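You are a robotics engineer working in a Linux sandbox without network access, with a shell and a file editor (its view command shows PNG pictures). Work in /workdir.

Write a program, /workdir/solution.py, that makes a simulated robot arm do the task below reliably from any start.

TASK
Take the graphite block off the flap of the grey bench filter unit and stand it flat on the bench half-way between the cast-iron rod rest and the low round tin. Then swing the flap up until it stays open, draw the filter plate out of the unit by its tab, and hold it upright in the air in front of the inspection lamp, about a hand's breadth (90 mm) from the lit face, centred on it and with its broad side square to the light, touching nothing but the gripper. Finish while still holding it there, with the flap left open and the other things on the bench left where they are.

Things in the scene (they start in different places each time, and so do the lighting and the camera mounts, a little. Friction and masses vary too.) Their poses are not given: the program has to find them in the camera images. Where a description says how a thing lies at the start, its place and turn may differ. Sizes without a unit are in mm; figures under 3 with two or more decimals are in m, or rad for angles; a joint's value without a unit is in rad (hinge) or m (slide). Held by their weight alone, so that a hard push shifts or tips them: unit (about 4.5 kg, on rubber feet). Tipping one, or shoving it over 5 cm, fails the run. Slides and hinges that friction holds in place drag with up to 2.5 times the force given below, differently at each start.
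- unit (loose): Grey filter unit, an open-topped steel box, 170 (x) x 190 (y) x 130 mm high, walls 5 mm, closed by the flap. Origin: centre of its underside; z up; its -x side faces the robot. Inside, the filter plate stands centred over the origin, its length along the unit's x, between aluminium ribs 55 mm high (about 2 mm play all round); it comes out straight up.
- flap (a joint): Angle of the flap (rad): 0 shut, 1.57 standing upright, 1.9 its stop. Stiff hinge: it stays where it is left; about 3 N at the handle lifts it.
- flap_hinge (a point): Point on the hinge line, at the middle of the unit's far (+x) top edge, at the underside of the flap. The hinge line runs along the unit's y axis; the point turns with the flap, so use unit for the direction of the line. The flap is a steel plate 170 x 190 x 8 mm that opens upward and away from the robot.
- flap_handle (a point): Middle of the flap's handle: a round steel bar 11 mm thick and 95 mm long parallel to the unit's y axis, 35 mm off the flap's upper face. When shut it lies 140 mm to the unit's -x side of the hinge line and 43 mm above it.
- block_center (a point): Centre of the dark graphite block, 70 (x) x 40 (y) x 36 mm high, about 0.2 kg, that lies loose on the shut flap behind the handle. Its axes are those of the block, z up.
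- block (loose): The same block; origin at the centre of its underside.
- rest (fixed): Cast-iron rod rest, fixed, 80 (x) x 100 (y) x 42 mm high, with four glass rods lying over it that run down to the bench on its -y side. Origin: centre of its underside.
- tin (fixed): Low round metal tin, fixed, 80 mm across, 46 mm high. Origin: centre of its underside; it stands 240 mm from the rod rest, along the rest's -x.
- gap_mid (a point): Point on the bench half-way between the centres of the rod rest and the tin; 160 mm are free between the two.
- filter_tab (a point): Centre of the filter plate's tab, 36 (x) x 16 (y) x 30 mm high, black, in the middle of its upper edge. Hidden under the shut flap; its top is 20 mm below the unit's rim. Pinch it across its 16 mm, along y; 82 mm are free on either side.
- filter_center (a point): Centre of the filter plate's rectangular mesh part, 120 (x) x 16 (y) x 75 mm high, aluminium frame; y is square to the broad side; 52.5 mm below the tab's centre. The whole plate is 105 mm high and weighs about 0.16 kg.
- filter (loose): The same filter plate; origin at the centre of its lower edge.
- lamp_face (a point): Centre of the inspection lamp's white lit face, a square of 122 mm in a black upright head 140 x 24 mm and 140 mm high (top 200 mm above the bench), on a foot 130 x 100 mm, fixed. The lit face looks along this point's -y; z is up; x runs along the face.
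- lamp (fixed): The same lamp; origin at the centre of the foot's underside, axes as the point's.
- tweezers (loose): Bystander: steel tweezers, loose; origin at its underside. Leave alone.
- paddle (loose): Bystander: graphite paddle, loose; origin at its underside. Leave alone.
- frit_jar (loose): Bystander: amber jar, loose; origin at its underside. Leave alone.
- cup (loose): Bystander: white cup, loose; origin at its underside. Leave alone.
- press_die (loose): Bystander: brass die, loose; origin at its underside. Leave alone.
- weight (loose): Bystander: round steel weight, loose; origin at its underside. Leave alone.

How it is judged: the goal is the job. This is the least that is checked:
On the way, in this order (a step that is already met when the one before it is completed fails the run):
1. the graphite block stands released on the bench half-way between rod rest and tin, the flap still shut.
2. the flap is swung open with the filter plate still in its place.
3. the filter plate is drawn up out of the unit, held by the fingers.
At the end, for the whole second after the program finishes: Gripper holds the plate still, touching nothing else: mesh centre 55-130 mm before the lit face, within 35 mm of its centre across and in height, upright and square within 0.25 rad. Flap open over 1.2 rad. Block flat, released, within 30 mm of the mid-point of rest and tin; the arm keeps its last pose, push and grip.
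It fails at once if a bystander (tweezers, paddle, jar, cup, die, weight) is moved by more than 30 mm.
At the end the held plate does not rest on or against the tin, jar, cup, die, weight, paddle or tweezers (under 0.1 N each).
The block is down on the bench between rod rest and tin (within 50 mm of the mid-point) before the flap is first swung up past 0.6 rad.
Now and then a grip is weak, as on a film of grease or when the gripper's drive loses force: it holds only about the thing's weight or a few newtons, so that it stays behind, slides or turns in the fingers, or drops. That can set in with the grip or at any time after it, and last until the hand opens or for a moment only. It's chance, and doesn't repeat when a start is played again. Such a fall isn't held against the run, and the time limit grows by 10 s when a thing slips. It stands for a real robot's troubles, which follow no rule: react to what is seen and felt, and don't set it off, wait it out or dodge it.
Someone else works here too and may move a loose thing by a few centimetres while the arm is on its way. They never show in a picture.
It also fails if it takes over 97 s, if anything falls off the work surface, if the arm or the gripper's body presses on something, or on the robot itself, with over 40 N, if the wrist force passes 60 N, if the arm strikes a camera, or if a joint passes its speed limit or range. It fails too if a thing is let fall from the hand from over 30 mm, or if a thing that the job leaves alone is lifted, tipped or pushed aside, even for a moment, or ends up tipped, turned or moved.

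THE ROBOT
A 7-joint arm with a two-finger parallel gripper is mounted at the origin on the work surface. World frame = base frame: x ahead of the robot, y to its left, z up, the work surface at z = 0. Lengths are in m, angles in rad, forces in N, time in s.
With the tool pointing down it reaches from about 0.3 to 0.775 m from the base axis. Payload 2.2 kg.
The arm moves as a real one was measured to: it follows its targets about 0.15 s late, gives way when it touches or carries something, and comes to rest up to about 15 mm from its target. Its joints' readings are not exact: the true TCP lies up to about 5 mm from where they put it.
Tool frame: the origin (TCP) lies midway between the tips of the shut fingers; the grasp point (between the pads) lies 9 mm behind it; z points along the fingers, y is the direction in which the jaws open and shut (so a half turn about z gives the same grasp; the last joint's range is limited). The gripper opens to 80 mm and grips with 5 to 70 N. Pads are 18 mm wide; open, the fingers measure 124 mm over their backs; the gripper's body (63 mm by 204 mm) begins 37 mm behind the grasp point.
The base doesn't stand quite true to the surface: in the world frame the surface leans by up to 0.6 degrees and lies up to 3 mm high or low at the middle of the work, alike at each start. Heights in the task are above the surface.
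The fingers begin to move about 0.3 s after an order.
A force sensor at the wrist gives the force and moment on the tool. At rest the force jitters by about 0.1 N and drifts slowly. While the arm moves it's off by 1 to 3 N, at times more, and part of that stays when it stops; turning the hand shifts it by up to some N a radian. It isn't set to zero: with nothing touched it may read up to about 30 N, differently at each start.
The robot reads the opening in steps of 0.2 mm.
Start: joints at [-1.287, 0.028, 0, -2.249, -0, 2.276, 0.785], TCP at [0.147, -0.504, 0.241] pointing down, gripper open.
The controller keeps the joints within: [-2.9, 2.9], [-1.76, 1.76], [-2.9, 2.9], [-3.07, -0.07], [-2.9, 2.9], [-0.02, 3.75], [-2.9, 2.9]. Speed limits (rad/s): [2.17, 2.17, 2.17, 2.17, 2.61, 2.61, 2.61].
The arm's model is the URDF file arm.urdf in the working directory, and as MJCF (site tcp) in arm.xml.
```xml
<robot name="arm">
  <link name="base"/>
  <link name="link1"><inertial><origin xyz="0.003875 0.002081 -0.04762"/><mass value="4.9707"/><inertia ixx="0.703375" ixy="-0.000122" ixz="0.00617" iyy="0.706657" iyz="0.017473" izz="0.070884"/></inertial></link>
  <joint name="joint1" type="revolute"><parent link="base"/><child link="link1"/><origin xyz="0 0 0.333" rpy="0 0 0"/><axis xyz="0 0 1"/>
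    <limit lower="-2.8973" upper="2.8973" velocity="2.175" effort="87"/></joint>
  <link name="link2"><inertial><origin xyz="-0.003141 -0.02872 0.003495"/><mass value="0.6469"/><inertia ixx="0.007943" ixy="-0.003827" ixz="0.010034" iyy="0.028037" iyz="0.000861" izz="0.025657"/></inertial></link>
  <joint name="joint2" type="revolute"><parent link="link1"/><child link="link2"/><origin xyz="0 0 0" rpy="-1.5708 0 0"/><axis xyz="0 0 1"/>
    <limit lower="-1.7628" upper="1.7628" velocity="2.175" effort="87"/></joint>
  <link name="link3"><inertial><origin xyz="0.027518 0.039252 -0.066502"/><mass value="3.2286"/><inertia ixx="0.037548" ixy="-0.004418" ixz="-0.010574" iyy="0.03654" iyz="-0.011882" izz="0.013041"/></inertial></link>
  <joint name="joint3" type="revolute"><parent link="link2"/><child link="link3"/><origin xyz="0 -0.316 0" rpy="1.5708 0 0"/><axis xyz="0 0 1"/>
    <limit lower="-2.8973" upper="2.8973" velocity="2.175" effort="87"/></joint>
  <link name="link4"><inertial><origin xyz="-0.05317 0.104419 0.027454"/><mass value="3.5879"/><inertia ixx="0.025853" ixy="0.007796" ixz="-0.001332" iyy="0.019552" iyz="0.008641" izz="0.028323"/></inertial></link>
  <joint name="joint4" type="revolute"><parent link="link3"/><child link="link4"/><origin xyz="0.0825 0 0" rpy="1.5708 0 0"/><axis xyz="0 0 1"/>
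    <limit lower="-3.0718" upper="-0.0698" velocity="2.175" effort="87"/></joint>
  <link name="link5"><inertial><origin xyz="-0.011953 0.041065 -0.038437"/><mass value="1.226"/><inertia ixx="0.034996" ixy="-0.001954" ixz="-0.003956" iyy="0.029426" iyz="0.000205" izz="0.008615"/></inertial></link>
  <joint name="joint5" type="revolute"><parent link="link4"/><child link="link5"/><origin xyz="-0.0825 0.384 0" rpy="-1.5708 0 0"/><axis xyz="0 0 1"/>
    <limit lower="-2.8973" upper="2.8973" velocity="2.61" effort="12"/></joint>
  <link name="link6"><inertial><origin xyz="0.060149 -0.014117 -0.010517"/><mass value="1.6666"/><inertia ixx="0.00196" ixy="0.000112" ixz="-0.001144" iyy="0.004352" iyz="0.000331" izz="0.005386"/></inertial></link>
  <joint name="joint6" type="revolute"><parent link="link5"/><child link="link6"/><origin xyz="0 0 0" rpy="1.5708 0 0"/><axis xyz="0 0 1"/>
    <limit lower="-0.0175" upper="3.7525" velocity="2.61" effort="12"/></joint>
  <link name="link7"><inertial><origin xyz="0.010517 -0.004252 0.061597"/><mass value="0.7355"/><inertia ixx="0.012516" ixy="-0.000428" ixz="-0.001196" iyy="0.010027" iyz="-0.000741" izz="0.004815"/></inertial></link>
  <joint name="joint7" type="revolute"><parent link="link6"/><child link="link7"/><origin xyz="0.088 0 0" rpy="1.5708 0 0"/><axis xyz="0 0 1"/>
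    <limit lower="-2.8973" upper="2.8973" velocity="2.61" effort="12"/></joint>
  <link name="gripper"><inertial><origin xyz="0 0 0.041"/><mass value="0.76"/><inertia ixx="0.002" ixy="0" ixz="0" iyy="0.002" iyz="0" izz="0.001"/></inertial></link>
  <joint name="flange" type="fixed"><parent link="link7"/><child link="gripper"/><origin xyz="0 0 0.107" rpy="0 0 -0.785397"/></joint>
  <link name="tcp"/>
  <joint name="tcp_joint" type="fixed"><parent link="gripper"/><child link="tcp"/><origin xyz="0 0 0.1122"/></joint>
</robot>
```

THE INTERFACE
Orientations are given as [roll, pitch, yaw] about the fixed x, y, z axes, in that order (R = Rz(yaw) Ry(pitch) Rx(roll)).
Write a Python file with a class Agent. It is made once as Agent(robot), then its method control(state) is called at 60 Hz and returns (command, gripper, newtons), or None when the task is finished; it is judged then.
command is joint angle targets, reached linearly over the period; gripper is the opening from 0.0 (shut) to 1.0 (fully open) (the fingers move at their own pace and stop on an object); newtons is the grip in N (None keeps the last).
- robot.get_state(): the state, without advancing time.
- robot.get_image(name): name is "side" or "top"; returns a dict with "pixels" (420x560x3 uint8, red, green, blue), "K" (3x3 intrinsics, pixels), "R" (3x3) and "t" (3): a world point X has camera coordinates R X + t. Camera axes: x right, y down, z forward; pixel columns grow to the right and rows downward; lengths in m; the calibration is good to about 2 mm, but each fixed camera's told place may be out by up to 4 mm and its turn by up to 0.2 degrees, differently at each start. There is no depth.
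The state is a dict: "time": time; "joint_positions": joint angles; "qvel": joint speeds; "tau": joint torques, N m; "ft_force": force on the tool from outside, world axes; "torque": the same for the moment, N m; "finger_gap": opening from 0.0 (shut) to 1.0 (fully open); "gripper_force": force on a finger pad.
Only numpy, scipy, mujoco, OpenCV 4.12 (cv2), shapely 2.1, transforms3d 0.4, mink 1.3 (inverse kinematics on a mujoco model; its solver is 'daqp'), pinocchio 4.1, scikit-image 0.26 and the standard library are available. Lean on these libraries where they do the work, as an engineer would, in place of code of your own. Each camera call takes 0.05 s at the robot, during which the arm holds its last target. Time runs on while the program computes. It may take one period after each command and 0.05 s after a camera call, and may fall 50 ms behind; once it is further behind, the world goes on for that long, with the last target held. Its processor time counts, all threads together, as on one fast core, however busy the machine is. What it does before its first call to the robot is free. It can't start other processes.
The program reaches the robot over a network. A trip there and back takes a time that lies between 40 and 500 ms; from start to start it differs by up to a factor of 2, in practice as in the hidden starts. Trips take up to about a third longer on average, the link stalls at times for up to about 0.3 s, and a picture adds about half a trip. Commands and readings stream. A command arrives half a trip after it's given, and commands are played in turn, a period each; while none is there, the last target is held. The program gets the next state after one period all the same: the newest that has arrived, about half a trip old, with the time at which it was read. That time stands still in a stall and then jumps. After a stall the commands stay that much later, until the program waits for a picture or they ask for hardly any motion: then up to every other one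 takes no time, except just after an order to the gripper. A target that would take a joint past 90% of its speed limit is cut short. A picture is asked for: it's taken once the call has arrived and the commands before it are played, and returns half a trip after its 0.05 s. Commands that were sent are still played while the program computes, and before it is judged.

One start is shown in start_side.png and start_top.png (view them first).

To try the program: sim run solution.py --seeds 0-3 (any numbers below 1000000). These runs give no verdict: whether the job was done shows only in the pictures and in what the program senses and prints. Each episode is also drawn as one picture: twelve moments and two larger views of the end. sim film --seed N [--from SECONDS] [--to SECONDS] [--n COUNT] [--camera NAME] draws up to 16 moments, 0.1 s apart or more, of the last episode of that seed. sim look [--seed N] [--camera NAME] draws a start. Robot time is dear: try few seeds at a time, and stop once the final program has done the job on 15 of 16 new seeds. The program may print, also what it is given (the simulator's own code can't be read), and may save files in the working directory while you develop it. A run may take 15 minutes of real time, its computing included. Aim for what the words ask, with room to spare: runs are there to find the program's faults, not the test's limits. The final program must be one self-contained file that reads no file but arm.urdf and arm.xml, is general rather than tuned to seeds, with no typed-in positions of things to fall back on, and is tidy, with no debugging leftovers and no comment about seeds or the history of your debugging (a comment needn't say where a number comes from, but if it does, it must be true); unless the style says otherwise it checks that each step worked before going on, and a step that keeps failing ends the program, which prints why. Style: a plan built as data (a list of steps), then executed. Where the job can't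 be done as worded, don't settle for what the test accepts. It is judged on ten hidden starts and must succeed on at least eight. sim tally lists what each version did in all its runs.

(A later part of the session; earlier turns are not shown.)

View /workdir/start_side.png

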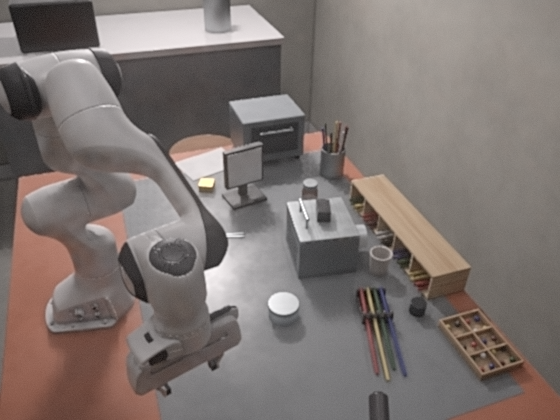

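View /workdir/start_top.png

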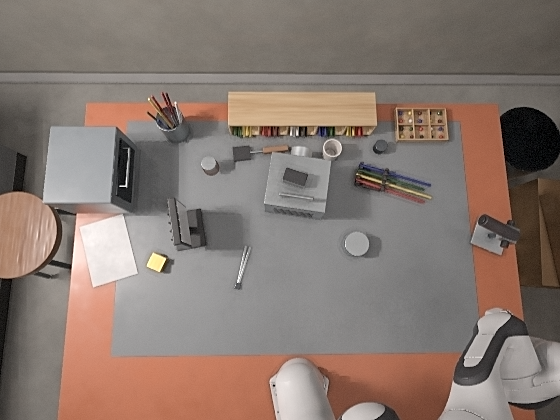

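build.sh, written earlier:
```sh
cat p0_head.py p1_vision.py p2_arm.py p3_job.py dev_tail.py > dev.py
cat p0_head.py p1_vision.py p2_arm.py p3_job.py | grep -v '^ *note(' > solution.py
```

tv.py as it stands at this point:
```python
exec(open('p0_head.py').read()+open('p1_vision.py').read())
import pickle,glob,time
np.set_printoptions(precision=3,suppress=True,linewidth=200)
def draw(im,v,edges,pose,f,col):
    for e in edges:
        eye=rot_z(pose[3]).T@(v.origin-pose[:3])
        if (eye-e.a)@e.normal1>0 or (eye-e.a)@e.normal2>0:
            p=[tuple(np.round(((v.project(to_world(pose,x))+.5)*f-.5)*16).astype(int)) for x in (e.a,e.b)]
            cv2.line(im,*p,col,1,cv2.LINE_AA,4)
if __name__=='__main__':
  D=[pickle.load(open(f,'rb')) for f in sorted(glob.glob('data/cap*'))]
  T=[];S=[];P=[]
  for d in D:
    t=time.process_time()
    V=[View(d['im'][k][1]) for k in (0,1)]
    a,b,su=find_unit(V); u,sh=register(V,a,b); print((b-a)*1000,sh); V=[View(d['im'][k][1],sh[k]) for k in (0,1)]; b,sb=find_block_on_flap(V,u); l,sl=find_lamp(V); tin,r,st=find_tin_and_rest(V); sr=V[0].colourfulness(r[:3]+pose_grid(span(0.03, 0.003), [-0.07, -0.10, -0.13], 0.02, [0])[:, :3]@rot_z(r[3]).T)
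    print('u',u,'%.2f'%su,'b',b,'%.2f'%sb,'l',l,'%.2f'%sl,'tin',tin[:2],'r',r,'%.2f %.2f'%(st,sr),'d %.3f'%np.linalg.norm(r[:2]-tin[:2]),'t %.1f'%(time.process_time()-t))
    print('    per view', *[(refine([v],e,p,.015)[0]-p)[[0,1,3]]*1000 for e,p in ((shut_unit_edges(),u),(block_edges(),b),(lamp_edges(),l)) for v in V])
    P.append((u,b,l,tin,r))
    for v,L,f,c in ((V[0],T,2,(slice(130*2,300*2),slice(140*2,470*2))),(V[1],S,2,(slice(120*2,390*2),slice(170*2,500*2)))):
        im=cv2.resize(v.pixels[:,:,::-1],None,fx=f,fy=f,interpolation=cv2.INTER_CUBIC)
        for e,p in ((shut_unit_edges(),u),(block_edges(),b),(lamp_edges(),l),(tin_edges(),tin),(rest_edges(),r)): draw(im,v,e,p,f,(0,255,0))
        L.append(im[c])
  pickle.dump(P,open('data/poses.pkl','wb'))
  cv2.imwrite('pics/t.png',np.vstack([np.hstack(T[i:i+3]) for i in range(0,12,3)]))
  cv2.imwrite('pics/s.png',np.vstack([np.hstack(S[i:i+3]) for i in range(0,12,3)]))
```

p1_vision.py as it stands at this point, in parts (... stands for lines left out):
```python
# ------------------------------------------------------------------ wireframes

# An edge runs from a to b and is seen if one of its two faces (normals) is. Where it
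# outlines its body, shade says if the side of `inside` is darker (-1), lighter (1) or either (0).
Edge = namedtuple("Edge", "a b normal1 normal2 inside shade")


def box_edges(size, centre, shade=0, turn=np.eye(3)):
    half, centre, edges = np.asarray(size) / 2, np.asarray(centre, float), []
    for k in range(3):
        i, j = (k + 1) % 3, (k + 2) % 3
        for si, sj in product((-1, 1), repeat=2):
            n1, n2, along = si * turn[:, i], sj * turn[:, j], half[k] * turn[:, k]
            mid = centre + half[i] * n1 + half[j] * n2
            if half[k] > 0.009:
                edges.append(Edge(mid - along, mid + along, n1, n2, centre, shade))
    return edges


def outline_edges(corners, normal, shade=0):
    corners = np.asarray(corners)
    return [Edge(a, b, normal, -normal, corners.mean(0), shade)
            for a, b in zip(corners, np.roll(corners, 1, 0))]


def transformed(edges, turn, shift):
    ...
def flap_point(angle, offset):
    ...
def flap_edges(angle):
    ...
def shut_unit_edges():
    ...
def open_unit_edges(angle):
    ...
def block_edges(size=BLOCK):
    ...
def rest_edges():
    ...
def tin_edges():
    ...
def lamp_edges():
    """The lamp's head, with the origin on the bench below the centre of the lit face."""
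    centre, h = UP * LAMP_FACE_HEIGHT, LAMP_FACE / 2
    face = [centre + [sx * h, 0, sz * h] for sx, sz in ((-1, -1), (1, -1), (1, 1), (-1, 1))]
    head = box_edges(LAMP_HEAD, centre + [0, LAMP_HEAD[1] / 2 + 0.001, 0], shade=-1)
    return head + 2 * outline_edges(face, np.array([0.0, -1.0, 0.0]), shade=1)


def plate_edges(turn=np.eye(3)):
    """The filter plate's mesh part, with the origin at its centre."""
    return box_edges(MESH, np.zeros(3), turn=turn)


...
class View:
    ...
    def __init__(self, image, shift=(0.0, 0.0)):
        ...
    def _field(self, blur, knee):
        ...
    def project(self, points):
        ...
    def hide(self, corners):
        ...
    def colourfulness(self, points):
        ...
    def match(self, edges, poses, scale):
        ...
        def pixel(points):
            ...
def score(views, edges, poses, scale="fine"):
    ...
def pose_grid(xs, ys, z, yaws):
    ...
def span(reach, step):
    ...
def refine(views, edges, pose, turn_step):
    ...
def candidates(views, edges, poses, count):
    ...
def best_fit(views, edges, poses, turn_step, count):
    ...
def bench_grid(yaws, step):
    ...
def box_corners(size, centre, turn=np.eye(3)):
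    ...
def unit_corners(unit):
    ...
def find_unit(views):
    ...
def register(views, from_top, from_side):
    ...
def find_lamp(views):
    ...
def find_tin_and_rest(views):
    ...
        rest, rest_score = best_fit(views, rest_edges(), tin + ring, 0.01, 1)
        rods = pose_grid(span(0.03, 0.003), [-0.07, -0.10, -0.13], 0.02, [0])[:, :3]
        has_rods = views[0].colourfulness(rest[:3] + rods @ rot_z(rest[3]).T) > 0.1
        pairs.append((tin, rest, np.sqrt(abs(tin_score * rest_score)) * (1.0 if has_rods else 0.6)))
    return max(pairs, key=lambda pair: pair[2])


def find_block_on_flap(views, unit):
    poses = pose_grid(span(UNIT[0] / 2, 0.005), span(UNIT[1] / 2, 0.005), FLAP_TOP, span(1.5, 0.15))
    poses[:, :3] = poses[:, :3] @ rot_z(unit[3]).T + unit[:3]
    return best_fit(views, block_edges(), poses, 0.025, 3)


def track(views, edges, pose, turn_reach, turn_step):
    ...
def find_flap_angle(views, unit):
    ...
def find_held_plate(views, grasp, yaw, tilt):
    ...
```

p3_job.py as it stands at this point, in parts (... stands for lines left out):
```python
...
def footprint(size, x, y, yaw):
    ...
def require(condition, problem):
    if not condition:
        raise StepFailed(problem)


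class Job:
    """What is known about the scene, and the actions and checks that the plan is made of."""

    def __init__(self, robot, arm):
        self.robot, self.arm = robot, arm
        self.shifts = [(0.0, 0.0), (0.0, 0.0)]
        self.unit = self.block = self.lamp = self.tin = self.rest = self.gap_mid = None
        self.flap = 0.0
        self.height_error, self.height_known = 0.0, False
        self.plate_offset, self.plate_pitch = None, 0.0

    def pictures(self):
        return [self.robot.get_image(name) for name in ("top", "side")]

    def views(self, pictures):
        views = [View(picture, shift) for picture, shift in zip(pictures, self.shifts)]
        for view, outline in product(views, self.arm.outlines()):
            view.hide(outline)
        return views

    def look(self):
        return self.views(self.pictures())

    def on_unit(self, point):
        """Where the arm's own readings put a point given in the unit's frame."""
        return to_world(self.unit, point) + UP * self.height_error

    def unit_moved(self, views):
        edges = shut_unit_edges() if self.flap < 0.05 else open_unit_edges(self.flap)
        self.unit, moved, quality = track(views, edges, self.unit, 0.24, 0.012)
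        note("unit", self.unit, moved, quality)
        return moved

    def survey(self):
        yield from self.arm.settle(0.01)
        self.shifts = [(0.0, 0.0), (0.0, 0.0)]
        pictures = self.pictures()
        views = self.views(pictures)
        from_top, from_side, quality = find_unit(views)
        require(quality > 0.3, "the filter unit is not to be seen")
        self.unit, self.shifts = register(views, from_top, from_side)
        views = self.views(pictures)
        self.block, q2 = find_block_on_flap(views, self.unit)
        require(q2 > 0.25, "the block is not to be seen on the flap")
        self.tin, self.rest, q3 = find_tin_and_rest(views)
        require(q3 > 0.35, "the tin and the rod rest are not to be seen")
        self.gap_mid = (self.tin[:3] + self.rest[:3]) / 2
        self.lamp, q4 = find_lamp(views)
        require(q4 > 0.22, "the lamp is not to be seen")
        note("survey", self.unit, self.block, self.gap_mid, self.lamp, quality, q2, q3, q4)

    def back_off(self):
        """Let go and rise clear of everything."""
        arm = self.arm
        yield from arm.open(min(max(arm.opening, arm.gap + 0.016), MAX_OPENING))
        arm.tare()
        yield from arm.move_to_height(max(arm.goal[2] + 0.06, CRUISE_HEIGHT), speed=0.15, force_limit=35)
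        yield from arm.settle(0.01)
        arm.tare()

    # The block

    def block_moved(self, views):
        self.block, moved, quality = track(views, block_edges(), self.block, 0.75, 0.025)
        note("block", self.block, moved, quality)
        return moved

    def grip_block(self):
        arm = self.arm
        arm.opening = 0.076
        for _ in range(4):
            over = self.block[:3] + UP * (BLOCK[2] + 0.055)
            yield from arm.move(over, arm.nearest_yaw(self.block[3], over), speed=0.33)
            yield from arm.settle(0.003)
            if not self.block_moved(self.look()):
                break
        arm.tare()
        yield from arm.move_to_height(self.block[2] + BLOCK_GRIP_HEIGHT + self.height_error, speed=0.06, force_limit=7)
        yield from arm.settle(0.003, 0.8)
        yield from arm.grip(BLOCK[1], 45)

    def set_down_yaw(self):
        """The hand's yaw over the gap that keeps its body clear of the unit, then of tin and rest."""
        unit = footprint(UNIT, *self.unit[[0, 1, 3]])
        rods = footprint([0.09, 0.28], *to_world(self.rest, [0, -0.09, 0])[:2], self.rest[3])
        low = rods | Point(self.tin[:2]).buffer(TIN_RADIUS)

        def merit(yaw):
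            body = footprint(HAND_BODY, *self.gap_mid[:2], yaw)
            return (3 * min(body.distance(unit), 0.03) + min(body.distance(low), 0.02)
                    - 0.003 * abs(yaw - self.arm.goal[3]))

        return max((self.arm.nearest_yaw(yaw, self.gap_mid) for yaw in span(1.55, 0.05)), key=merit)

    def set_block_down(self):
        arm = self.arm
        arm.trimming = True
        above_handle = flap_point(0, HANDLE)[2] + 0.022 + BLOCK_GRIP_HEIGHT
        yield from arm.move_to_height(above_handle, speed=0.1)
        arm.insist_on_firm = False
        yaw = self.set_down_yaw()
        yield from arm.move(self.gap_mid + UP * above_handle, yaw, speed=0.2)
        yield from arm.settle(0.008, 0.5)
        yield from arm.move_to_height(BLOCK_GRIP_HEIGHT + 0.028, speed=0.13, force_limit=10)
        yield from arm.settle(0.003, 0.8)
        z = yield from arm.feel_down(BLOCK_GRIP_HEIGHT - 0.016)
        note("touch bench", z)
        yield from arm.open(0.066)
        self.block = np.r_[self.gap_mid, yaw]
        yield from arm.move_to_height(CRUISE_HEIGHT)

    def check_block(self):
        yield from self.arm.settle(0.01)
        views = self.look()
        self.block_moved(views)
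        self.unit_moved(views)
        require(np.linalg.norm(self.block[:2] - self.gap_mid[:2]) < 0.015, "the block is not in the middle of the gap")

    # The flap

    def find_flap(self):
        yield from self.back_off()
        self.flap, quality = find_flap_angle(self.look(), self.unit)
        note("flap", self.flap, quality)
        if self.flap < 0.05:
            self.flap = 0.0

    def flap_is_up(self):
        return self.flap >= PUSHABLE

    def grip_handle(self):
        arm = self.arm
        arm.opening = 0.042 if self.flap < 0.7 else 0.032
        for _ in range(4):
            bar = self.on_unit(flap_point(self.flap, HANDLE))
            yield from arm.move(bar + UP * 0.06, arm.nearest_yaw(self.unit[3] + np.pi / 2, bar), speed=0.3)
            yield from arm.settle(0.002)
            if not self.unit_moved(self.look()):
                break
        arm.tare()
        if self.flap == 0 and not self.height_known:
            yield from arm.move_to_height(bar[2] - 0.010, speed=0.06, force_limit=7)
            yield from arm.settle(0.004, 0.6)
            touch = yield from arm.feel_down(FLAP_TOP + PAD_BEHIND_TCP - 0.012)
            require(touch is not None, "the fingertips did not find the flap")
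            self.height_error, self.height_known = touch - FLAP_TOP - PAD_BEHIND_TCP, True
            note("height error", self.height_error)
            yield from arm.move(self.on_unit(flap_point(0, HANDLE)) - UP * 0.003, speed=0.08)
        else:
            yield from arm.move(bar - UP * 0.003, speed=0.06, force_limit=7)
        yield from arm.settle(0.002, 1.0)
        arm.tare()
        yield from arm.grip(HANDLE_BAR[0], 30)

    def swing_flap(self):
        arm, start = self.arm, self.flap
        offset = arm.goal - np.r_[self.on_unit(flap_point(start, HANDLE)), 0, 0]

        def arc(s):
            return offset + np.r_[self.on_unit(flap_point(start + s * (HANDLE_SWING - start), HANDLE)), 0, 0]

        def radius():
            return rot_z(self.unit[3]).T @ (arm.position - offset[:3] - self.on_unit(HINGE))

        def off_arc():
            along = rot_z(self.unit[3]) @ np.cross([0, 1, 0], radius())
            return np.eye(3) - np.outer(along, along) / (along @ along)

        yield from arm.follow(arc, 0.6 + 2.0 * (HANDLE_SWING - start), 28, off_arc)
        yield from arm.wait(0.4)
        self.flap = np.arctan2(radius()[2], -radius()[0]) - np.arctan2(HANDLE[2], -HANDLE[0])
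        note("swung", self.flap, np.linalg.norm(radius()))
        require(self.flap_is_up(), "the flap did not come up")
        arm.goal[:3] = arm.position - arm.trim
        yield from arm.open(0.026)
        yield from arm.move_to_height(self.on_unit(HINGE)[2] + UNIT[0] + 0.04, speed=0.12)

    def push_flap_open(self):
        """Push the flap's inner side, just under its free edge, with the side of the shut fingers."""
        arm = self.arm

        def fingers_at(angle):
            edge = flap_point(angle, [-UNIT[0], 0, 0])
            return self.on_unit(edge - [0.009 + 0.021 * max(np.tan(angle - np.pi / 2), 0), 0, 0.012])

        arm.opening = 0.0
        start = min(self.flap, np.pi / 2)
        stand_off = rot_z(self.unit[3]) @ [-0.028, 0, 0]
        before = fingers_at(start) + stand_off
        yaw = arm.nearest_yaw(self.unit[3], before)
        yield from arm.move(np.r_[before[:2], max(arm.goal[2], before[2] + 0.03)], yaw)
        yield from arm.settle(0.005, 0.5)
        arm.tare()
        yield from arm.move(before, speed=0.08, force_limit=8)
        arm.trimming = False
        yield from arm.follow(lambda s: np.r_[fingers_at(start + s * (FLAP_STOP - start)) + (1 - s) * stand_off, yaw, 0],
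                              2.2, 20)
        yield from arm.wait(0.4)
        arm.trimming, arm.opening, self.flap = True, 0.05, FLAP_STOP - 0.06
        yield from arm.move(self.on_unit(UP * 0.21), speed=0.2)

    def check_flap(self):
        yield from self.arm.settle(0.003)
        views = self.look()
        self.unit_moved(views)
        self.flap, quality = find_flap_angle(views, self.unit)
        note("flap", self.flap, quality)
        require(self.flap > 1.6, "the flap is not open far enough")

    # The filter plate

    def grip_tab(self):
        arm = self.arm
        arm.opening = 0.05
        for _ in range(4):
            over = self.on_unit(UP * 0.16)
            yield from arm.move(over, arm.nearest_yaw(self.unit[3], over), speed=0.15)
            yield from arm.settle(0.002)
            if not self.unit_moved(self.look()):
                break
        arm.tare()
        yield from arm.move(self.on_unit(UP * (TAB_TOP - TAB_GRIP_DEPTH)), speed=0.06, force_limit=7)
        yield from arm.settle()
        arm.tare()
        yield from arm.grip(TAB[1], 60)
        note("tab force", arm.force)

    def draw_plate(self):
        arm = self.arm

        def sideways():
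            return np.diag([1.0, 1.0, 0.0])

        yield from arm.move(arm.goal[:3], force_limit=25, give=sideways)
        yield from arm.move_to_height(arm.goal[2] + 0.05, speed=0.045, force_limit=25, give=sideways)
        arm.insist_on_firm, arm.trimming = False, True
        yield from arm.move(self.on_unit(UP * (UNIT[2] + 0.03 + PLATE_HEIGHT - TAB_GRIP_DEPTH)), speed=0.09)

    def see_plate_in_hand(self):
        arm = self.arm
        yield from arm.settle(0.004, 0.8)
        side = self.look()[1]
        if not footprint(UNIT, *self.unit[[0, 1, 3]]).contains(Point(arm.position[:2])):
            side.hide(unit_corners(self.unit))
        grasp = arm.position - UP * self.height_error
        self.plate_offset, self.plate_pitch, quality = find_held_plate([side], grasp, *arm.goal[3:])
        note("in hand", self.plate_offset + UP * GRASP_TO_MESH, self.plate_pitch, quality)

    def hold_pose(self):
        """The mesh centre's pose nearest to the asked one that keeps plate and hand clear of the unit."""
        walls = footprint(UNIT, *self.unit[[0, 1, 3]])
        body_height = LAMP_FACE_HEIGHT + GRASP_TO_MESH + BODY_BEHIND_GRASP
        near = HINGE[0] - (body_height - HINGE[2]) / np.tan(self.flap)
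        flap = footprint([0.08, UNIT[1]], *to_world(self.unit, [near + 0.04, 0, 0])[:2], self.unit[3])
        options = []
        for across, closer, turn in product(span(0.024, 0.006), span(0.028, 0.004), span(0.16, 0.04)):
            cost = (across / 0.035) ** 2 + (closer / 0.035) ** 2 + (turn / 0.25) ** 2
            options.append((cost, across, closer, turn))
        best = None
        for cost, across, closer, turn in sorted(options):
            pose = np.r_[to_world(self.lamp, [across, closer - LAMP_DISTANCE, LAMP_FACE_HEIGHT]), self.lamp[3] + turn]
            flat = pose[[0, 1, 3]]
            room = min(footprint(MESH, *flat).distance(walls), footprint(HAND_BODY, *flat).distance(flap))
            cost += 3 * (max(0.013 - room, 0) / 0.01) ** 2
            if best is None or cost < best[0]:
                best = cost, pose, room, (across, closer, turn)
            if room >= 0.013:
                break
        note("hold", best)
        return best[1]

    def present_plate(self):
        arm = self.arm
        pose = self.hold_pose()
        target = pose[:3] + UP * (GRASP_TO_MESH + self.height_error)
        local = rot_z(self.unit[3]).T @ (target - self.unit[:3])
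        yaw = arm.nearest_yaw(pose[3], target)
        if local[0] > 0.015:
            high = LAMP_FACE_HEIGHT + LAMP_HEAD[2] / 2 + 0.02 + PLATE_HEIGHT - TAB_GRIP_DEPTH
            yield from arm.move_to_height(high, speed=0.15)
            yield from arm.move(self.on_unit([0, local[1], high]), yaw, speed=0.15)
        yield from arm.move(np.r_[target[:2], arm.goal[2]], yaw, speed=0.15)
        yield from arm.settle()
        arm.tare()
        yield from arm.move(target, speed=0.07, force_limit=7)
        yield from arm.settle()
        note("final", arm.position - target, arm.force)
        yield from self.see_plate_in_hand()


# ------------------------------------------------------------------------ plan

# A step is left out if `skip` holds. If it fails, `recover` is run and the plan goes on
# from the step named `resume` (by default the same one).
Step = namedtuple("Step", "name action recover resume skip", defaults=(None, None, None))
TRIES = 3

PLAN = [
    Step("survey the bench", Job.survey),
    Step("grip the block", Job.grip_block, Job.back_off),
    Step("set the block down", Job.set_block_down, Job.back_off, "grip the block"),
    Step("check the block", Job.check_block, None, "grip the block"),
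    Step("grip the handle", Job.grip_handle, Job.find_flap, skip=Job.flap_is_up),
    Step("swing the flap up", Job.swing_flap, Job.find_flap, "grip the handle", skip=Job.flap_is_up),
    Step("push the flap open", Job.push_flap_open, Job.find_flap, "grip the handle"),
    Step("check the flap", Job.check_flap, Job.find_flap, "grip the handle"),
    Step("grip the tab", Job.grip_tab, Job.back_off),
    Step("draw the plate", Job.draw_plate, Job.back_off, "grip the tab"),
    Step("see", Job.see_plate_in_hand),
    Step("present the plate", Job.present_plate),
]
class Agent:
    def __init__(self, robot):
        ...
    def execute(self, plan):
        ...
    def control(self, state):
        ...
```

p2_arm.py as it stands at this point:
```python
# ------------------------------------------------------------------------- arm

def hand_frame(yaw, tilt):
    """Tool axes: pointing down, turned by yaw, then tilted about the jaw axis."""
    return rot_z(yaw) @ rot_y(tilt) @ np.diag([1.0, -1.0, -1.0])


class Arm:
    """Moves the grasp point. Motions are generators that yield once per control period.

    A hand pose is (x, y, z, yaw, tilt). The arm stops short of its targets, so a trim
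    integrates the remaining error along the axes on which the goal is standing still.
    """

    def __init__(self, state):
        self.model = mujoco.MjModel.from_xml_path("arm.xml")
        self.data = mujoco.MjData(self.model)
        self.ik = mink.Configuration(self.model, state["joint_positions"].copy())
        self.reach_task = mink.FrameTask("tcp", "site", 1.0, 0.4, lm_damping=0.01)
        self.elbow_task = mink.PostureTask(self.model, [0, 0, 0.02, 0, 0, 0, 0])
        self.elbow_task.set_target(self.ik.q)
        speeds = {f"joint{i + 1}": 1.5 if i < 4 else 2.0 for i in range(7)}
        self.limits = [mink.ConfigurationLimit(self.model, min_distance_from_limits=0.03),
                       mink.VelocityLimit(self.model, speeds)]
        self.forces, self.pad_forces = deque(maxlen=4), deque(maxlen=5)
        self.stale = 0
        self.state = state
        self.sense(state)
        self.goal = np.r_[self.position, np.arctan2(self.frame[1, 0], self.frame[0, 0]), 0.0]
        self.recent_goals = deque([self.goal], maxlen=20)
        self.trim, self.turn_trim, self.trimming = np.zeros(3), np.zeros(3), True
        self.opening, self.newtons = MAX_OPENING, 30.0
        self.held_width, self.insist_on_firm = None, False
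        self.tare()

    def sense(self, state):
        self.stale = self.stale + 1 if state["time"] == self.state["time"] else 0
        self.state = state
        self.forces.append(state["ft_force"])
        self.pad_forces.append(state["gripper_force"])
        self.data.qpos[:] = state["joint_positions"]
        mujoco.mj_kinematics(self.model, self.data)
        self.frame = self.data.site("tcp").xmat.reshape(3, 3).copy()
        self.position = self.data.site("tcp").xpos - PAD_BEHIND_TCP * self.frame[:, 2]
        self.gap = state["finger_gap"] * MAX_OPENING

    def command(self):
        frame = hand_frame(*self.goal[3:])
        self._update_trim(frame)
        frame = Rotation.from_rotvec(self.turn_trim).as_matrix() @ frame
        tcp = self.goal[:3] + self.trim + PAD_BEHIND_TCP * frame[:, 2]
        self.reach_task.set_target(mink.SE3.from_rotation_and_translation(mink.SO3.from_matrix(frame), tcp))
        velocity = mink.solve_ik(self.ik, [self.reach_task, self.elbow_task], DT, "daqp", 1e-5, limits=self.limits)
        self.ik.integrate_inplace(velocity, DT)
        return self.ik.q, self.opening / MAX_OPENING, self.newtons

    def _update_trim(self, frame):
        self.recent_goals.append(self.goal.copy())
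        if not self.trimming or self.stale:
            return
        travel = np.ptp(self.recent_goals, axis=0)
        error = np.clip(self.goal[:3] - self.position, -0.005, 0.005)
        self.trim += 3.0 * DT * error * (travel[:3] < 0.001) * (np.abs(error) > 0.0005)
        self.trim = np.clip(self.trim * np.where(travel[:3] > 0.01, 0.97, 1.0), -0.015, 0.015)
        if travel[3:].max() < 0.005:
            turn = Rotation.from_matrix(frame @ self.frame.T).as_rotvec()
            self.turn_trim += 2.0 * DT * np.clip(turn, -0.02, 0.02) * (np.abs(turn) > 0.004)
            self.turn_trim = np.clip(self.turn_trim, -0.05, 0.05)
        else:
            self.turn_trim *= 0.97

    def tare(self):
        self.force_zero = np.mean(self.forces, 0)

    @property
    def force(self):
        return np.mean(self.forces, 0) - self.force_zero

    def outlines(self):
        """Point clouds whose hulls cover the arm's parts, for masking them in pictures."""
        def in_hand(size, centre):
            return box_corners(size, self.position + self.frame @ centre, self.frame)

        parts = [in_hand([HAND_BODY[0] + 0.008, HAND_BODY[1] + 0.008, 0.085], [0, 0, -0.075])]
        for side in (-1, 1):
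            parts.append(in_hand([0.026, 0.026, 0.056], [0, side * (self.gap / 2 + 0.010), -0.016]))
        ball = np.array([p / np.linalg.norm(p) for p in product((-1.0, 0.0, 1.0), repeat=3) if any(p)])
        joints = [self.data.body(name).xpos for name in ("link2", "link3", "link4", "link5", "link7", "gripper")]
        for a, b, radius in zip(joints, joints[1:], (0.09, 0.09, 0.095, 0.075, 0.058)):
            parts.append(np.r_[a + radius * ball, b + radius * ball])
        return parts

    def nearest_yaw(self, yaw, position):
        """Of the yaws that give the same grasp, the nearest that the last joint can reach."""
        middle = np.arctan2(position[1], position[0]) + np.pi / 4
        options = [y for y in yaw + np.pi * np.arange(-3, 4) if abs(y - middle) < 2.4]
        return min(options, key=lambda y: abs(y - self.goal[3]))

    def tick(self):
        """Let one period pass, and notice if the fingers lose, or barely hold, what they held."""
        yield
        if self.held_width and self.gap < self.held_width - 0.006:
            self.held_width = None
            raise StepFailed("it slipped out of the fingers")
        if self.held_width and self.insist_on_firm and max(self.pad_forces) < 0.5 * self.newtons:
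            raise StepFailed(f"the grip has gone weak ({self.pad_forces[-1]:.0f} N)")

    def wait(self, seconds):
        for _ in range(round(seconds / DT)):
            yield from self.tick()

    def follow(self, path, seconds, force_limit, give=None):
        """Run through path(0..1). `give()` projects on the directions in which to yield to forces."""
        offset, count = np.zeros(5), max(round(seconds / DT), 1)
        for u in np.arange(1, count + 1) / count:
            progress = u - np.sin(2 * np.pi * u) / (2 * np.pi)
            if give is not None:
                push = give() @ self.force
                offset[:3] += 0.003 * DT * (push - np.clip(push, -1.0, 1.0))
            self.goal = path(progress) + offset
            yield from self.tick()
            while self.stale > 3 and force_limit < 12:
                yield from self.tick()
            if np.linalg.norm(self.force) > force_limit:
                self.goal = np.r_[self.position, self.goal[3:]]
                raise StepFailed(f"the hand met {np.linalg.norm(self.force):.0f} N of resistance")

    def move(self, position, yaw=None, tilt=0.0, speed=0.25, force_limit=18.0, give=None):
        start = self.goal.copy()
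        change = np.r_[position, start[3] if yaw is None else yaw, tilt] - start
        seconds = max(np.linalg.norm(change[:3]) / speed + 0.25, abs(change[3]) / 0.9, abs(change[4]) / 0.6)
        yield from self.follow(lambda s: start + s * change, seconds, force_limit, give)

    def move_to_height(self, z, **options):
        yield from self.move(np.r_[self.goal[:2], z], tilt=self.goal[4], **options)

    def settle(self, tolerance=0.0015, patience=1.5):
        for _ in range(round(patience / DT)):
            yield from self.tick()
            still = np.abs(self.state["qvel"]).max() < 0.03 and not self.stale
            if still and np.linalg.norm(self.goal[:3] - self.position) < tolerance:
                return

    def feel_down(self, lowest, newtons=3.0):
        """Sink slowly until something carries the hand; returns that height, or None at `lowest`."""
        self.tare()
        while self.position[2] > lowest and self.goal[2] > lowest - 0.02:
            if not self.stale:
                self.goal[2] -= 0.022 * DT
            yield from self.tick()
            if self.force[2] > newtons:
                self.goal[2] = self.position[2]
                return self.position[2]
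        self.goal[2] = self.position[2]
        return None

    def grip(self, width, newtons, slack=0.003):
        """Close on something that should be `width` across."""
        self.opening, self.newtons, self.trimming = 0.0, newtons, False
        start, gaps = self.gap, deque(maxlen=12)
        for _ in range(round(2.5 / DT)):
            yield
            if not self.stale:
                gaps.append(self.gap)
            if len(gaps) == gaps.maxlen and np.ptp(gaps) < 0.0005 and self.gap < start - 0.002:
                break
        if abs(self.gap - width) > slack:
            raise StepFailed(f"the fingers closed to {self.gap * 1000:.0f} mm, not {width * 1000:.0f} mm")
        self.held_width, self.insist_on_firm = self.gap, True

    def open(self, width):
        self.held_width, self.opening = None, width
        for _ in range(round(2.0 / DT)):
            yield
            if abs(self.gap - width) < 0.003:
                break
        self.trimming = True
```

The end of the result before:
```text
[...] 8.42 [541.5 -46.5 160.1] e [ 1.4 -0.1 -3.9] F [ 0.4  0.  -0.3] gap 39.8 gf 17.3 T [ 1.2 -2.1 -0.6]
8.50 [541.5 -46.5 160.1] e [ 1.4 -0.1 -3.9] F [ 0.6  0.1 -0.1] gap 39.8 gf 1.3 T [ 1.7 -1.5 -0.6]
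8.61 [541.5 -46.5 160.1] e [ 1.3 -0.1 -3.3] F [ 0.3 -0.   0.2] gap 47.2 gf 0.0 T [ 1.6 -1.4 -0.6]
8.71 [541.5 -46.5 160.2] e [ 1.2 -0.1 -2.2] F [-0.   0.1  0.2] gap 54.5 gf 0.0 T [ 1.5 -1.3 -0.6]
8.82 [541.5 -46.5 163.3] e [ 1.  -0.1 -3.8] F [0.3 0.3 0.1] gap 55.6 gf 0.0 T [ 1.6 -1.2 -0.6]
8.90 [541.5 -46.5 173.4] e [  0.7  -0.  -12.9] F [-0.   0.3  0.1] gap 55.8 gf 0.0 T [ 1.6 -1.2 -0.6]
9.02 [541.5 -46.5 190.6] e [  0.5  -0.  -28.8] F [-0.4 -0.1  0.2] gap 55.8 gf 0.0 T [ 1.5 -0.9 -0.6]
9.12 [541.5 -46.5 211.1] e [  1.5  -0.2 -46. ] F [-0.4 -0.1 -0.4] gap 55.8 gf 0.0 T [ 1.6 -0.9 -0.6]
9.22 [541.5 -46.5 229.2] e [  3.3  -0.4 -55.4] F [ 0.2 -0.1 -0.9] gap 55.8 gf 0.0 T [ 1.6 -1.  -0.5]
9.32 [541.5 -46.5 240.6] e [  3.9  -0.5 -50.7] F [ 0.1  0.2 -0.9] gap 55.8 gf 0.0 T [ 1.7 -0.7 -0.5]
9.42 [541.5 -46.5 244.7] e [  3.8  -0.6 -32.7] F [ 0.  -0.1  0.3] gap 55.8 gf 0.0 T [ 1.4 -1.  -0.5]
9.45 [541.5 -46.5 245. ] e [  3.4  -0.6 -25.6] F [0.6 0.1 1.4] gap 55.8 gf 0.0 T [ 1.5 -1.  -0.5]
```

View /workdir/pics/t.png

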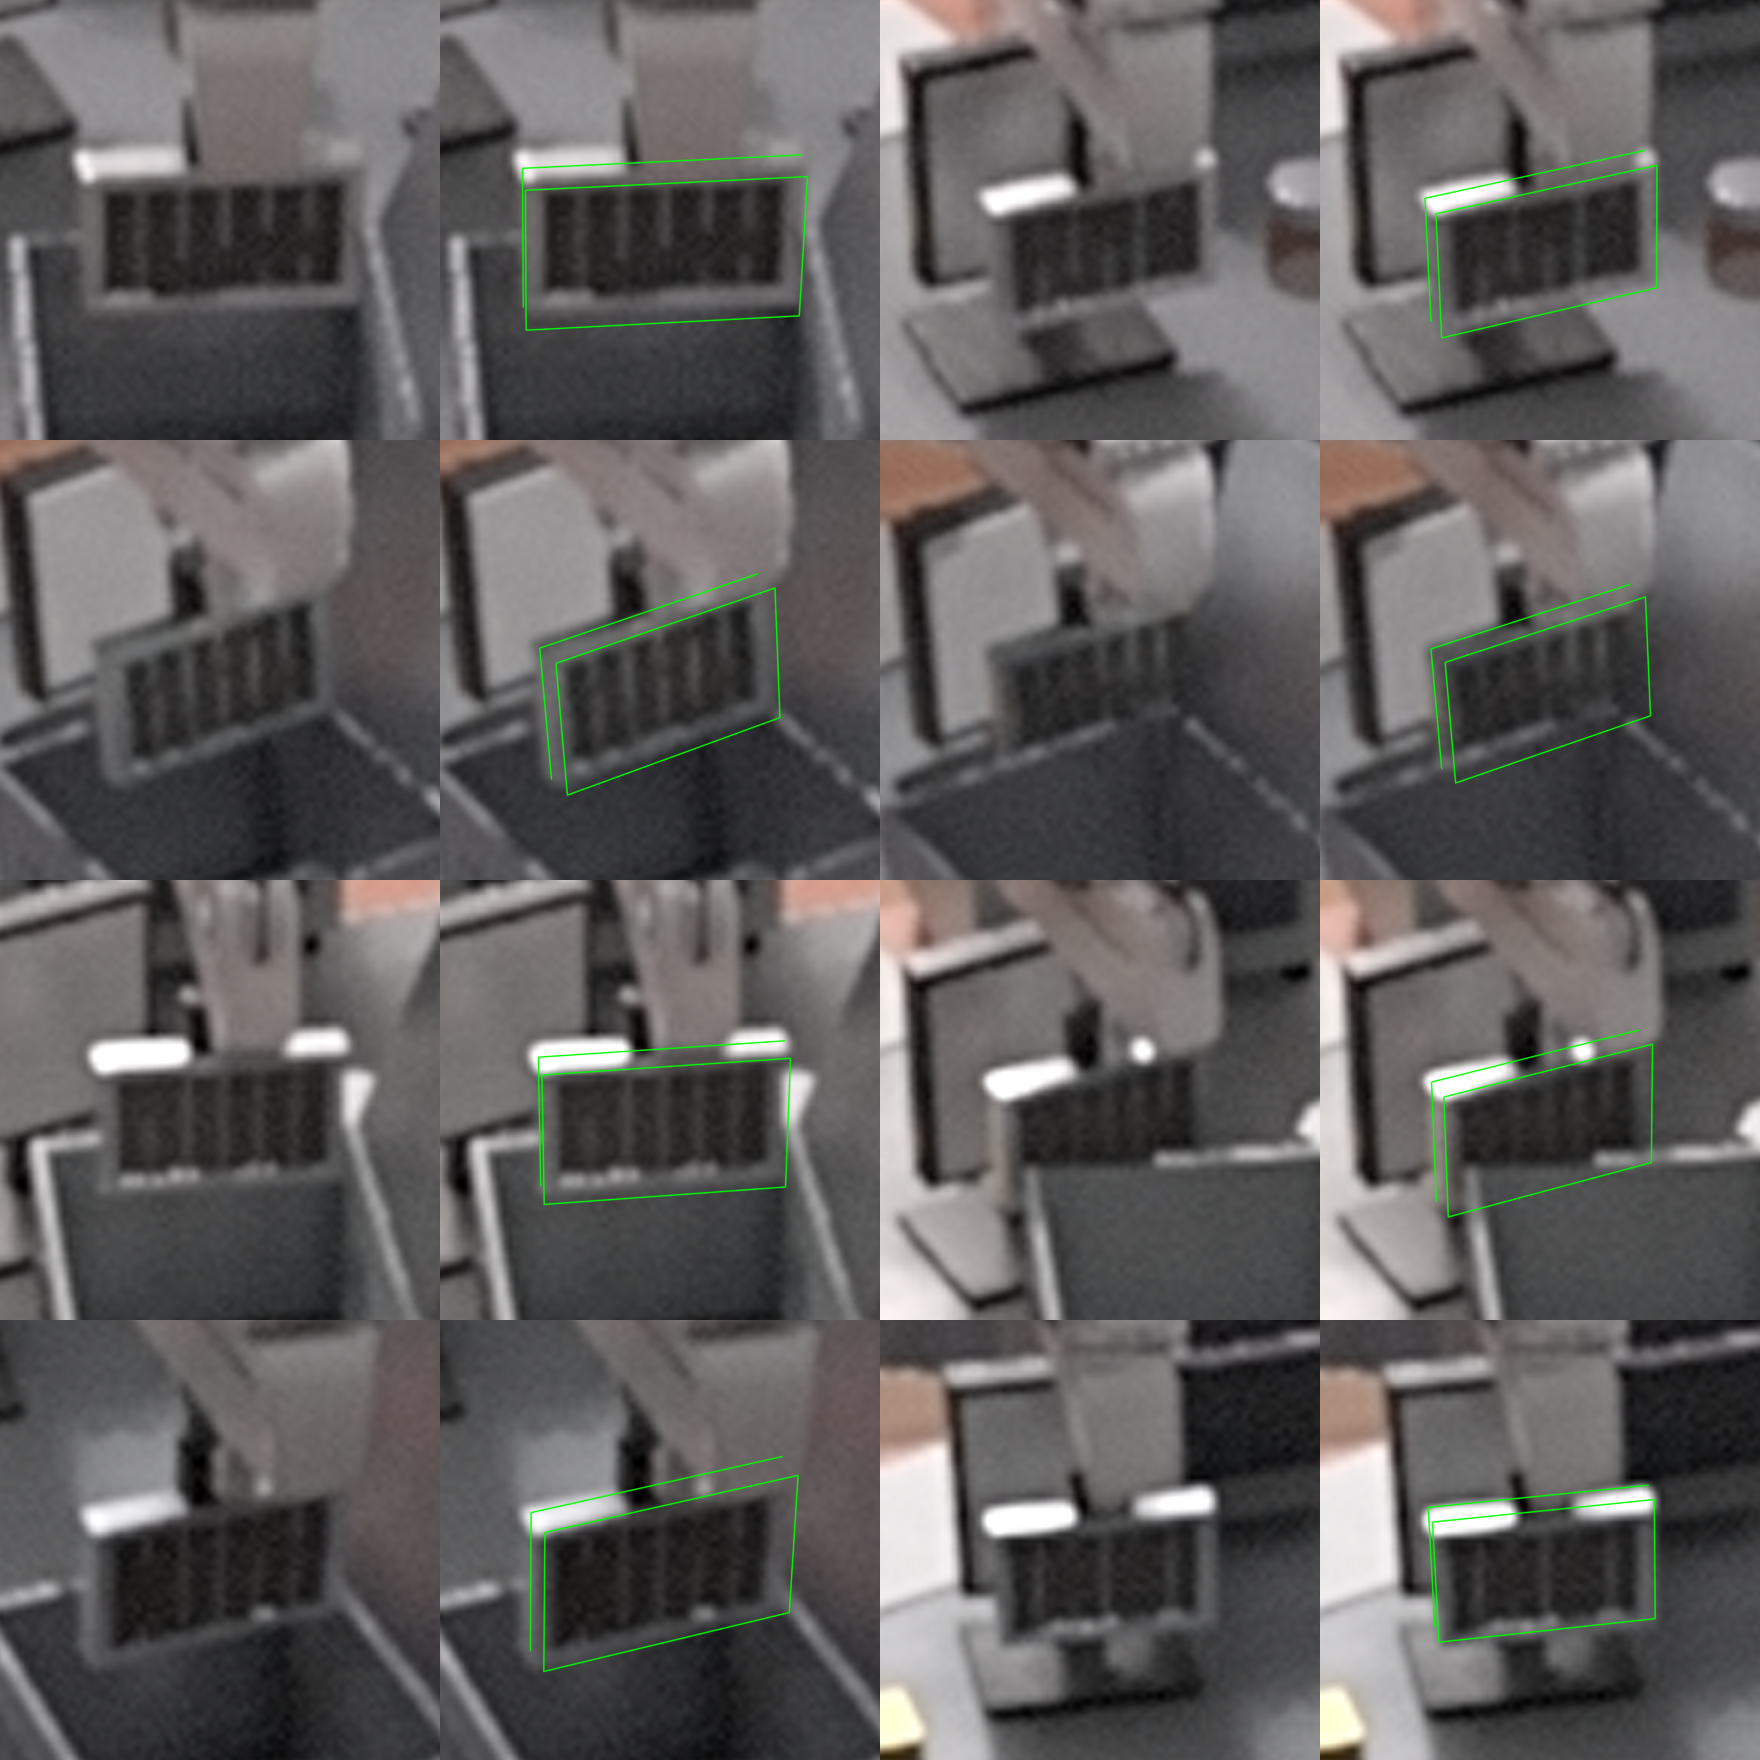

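```bash
cd /workdir; cat > ed.py <<'E'
def sub(s,a,b):
    assert s.count(a)==1,(a,s.count(a)); return s.replace(a,b)
def between(s,a,b,new):
    i=s.index(a); j=s.index(b,i); return s[:i]+new+s[j:]
E
python - <<'E'
from ed import *
s=open('p1_vision.py').read()
s=sub(s,'''    return box_edges(MESH, np.zeros(3), turn=turn)
''','''    edges = box_edges(MESH, np.zeros(3))
    for side in (-1, 1):
        corners = [(MESH / 2 - [0.007, 0, 0.007]) * [sx, side, sz] for sx, sz in SQUARE]
        edges += 2 * outline_edges(corners, np.array([0.0, side, 0.0]), shade=-1)
    return transformed(edges, turn, np.zeros(3))
''')
s=sub(s,"for sx, sz in ((-1, -1), (1, -1), (1, 1), (-1, 1))]","for sx, sz in SQUARE]")
s=sub(s,'inside shade")\n','inside shade")\nSQUARE = ((-1, -1), (1, -1), (1, 1), (-1, 1))\n')
s=sub(s,'''    corners = np.asarray(corners)
    return [Edge(a, b, normal, -normal,''','''    """The outline of a flat patch that is seen from one side only."""
    corners = np.asarray(corners)
    return [Edge(a, b, normal, 0 * normal,''')
s=sub(s,"def box_edges(size, centre, shade=0, turn=np.eye(3)):\n    half, centre, edges = np.asarray(size) / 2, np.asarray(centre, float), []","def box_edges(size, centre, shade=0):\n    half, centre, axes, edges = np.asarray(size) / 2, np.asarray(centre, float), np.eye(3), []")
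s=sub(s,"si * turn[:, i], sj * turn[:, j], half[k] * turn[:, k]","si * axes[i], sj * axes[j], half[k] * axes[k]")
s=between(s,"def find_block_on_flap","def track",'''def flap_grid(unit):
    poses = pose_grid(span(UNIT[0] / 2, 0.005), span(UNIT[1] / 2, 0.005), FLAP_TOP, span(1.5, 0.15))
    poses[:, :3] = poses[:, :3] @ rot_z(unit[3]).T + unit[:3]
    return poses


def find_newcomer(views, earlier, edges, poses, turn_step):
    """The best fit that is not explained by what the earlier views show in the same place."""
    def gain(pose, scale):
        return score(views, edges, pose, scale) - 0.7 * np.maximum(score(earlier, edges, pose, scale), 0)

    likely = poses[np.argsort(-score(views, edges, poses, "coarse"))[:4000]]
    likely = likely[np.argsort(-gain(likely, "coarse"))[:150]]
    fits = [refine(views, edges, pose, turn_step)[0] for pose in candidates(views, edges, likely, 4)]
    gains = gain(np.array(fits), "fine")
    return fits[gains.argmax()], gains.max()


''')
open('p1_vision.py','w').write(s)

s=open('p3_job.py').read()
s=sub(s,"find_block_on_flap(views, self.unit)","best_fit(views, block_edges(), flap_grid(self.unit), 0.025, 3)")
s=sub(s,"        self.gap_mid = (self.tin","        self.first_views = views\n        self.gap_mid = (self.tin")
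s=sub(s,"        self.flap = 0.0\n        self.height_error,","        self.lookout, self.first_views = arm.goal.copy(), None\n        self.block_size = BLOCK\n        self.flap = 0.0\n        self.height_error,")
s=sub(s,'''    # The block
''','''    def put_back(self):
        """Lower what is still held to where it was gripped, and let go of it there."""
        arm = self.arm
        if arm.held_width:
            arm.held_width = None
            arm.tare()
            yield from arm.move(np.r_[arm.position[:2], arm.gripped_at[2]], speed=0.07, force_limit=20)
            yield from arm.settle(0.004, 0.6)
        yield from self.back_off()

    def stand_clear(self):
        """Take the arm out of both cameras' way."""
        arm = self.arm
        yield from arm.move(np.r_[self.lookout[:2], arm.goal[2]], arm.nearest_yaw(self.lookout[3], self.lookout), speed=0.33)
        yield from arm.settle(0.015)

    # The block

    def find_block(self):
        """Find the block again, on the flap or on the bench, on whichever face it lies."""
        lost_at = self.arm.position[:2].copy()
        yield from self.stand_clear()
        views = self.look()
        self.unit_moved(views)
        bench = bench_grid(span(1.5, 0.15), 0.006)
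        bench = bench[np.linalg.norm(bench[:, :2] - lost_at, axis=1) < 0.3]
        fits = []
        for size in (BLOCK, BLOCK[[2, 1, 0]]):
            fits.append((size, *best_fit(views, block_edges(size), flap_grid(self.unit), 0.025, 2)))
            fits.append((size, *find_newcomer(views, self.first_views, block_edges(size), bench, 0.025)))
        note("find block", fits)
        self.block_size, self.block, quality = max(fits, key=lambda fit: fit[2])
        require(quality > 0.25, "the block is nowhere to be seen")

    def retake_block(self):
        still_held = self.arm.held_width and self.arm.insist_on_firm
        yield from self.put_back()
        if not still_held:
            yield from self.find_block()
''')
s=sub(s,'Job.set_block_down, Job.back_off','Job.set_block_down, Job.retake_block')
s=sub(s,'Job.draw_plate, Job.back_off','Job.draw_plate, Job.put_back')
s=sub(s,'Job.present_plate),','Job.present_plate, Job.dev_look),')
s=sub(s,'    def hold_pose','''    def dev_look(self):
        yield from self.back_off()
        yield from self.arm.move_to_height(0.34)
        yield from self.stand_clear()
        self.look()
        raise StepFailed("dev")

    def hold_pose''')
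open('p3_job.py','w').write(s)
s=open('p2_arm.py').read()
s=sub(s,"self.held_width, self.insist_on_firm = self.gap, True","self.held_width, self.gripped_at, self.insist_on_firm = self.gap, self.position, True")
s=sub(s,"self.held_width, self.insist_on_firm = None, False","self.held_width, self.gripped_at, self.insist_on_firm = None, None, False")
open('p2_arm.py','w').write(s)
E
cat > drop_tail.py <<'E'

_B=Agent
class Agent(_B):
    """development only: let go of things in mid-carry"""
    def __init__(s,robot):
        super().__init__(robot); s.todo={'block':1,'plate':1}; s.until=0; s.rng=np.random.default_rng(int(s.id)); s.fr=s.rng.uniform(*FRB); s.fp=s.rng.uniform(*FRP)
    def control(s,st):
        c=super().control(st); a=s.arm; j=s.job
        if c is None: return c
        if a.held_width and a.held_width>.03 and s.todo['block'] and DROPB:
            f=np.linalg.norm(a.position[:2]-a.gripped_at[:2])/max(np.linalg.norm(j.gap_mid[:2]-a.gripped_at[:2]),.1)
            if f>s.fr: s.todo['block']=0; s.until=st['time']+.15; s.w=.044; note('DEV DROP block',s.fr)
        if a.held_width and .013<a.held_width<.02 and s.todo['plate'] and DROPP:
            f=np.linalg.norm(a.position[:2]-j.unit[:2])/(np.linalg.norm(j.lamp[:2]-j.unit[:2])-.1)
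            if f>s.fp: s.todo['plate']=0; s.until=st['time']+.15; s.w=.019; note('DEV DROP plate',s.fp)
        if st['time']<s.until: return c[0],s.w/.08,c[2]
        return c
E
sh build.sh; (cat dev.py; echo 'FRB=(.2,.95);FRP=(.2,.95);DROPB=DROPP=1'; cat drop_tail.py) > devdrop.py; sim run devdrop.py --seeds 4-7 | grep -v 'STEP\|False'
```

```text
seed 4: ran (36.33 s, 2.58 s of it while the program computed)
  peaks (forces smoothed over 0.04 s; joint_speed as a share of its limit): {'wrist_N': 30.33, 'joint_speed': 0.52}
  printed:
    id 6854465730
    0.0 survey [ 0.561  0.104  0.    -0.204] [ 0.575  0.108  0.138 -1.57 ] [ 0.503 -0.347  0.   ] [ 0.52   0.386  0.    -0.258] 0.532 0.510 0.543 0.353
    12.7 DEV DROP block 0.652
    Could not set the block down: it slipped out of the fingers.
    17.4 find block [(array([0.07 , 0.04 , 0.036]), array([ 0.493,  0.174,  0.138, -0.085]), np.float64(0.2226897560209143)), (array([0.07 , 0.04 , 0.036]), array([ 0.447, -0.404,  0.   ,  0.362]), np.float64(0.5457256800164483)), (array([0.036, 0.04 , 0.07 ]), array([ 0.632,  0.047,  0.138, -0.395]), np.float64(0.2008500552525981)), (array([0.036, 0.04 , 0.07 ]), array([ 0.447, -0.426,  0.   , -0.948]), np.float64(0.30242145305455387))]
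    Could not grip the block: the hand met 14 N of resistance.
    Could not grip the block: the hand met 16 N of resistance.
    Could not grip the block: the hand met 12 N of resistance.
    Giving up after 3 tries.
seed 5: ran (25.85 s, 1.67 s of it while the program computed)
  peaks (forces smoothed over 0.04 s; joint_speed as a share of its limit): {'wrist_N': 3.43, 'joint_speed': 0.65}
  printed:
    id 6854467601
    0.0 survey [ 0.516  0.17   0.    -0.108] [0.55  0.214 0.138 1.49 ] [ 0.51  -0.251  0.   ] [ 0.483  0.381  0.    -0.25 ] 0.492 0.417 0.561 0.393
    6.3 block [0.526 0.159 0.138 1.1  ] True 0.362
    Could not grip the block: the fingers closed to 0 mm, not 40 mm.
    Could not grip the block: the fingers closed to 0 mm, not 40 mm.
    Could not grip the block: the fingers closed to 0 mm, not 40 mm.
    Giving up after 3 tries.
seed 6: ran (38.51 s, 2.59 s of it while the program computed)
  peaks (forces smoothed over 0.04 s; joint_speed as a share of its limit): {'wrist_N': 21.52, 'joint_speed': 0.77}
  printed:
    id 6854466713
    0.0 survey [ 0.559 -0.089  0.    -0.059] [ 0.587 -0.135  0.138 -0.417] [ 0.507 -0.364  0.   ] [ 0.474  0.357  0.    -0.005] 0.511 0.615 0.541 0.496
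    9.5 DEV DROP block 0.554
    Could not set the block down: it slipped out of the fingers.
    14.8 find block [(array([0.07 , 0.04 , 0.036]), array([ 0.518, -0.103,  0.138, -1.585]), np.float64(0.22885765249319484)), (array([0.07 , 0.04 , 0.036]), array([ 0.472, -0.486,  0.   ,  0.885]), np.float64(0.45993485871516443)), (array([0.036, 0.04 , 0.07 ]), array([ 0.525, -0.138,  0.138, -1.095]), np.float64(0.1333915603532234)), (array([0.036, 0.04 , 0.07 ]), array([ 0.471, -0.498,  0.   , -0.54 ]), np.float64(0.37112968245649575))]
    18.7 block [ 0.539 -0.523  0.     1.127] True 0.471
    Could not grip the block: the hand met 13 N of resistance.
    Could not grip the block: the hand met 7 N of resistance.
    33.5 block [ 0.53  -0.542  0.     1.093] True 0.383
    Could not grip the block: the hand met 7 N of resistance.
    Giving up after 3 tries.
seed 7: ran (77.73 s, 2.64 s of it while the program computed)
  peaks (forces smoothed over 0.04 s; joint_speed as a share of its limit): {'wrist_N': 17.4, 'joint_speed': 0.79}
  printed:
    id 6854505257
    0.0 survey [ 0.508  0.026  0.    -0.131] [ 0.552 -0.02   0.138  1.357] [ 0.51  -0.336  0.   ] [ 0.554  0.293  0.    -0.273] 0.524 0.578 0.550 0.468
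    10.7 DEV DROP block 0.556
    Could not set the block down: it slipped out of the fingers.
    16.4 find block [(array([0.07 , 0.04 , 0.036]), array([0.435, 0.063, 0.138, 1.438]), np.float64(0.3202337354535743)), (array([0.07 , 0.04 , 0.036]), array([ 0.476, -0.382,  0.   ,  0.253]), np.float64(0.6361512249755035)), (array([0.036, 0.04 , 0.07 ]), array([ 0.432,  0.059,  0.138, -0.113]), np.float64(0.22248056661867424)), (array([0.036, 0.04 , 0.07 ]), array([ 0.462, -0.386,  0.   , -1.208]), np.float64(0.32965059963475557))]
    31.1 touch bench 0.020
    39.6 height error 0.004
    45.8 swung 1.189 0.155
    54.6 flap 0.000 0.469
    Could not check the flap: the flap is not open far enough.
    56.9 flap 0.000 0.488
    Could not grip the handle: the fingers closed to 0 mm, not 11 mm.
    65.2 flap 0.000 0.507
    Could not grip the handle: the fingers closed to 0 mm, not 11 mm.
    71.5 flap 0.000 0.513
    Could not grip the handle: the fingers closed to 0 mm, not 11 mm.
    Giving up after 3 tries.
seed 4 drawn, picture: /workdir/pics/film_22_4.png
seed 5 drawn, picture: /workdir/pics/film_22_5.png
seed 6 drawn, picture: /workdir/pics/film_22_6.png
seed 7 drawn, picture: /workdir/pics/film_22_7.png
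4 run
```

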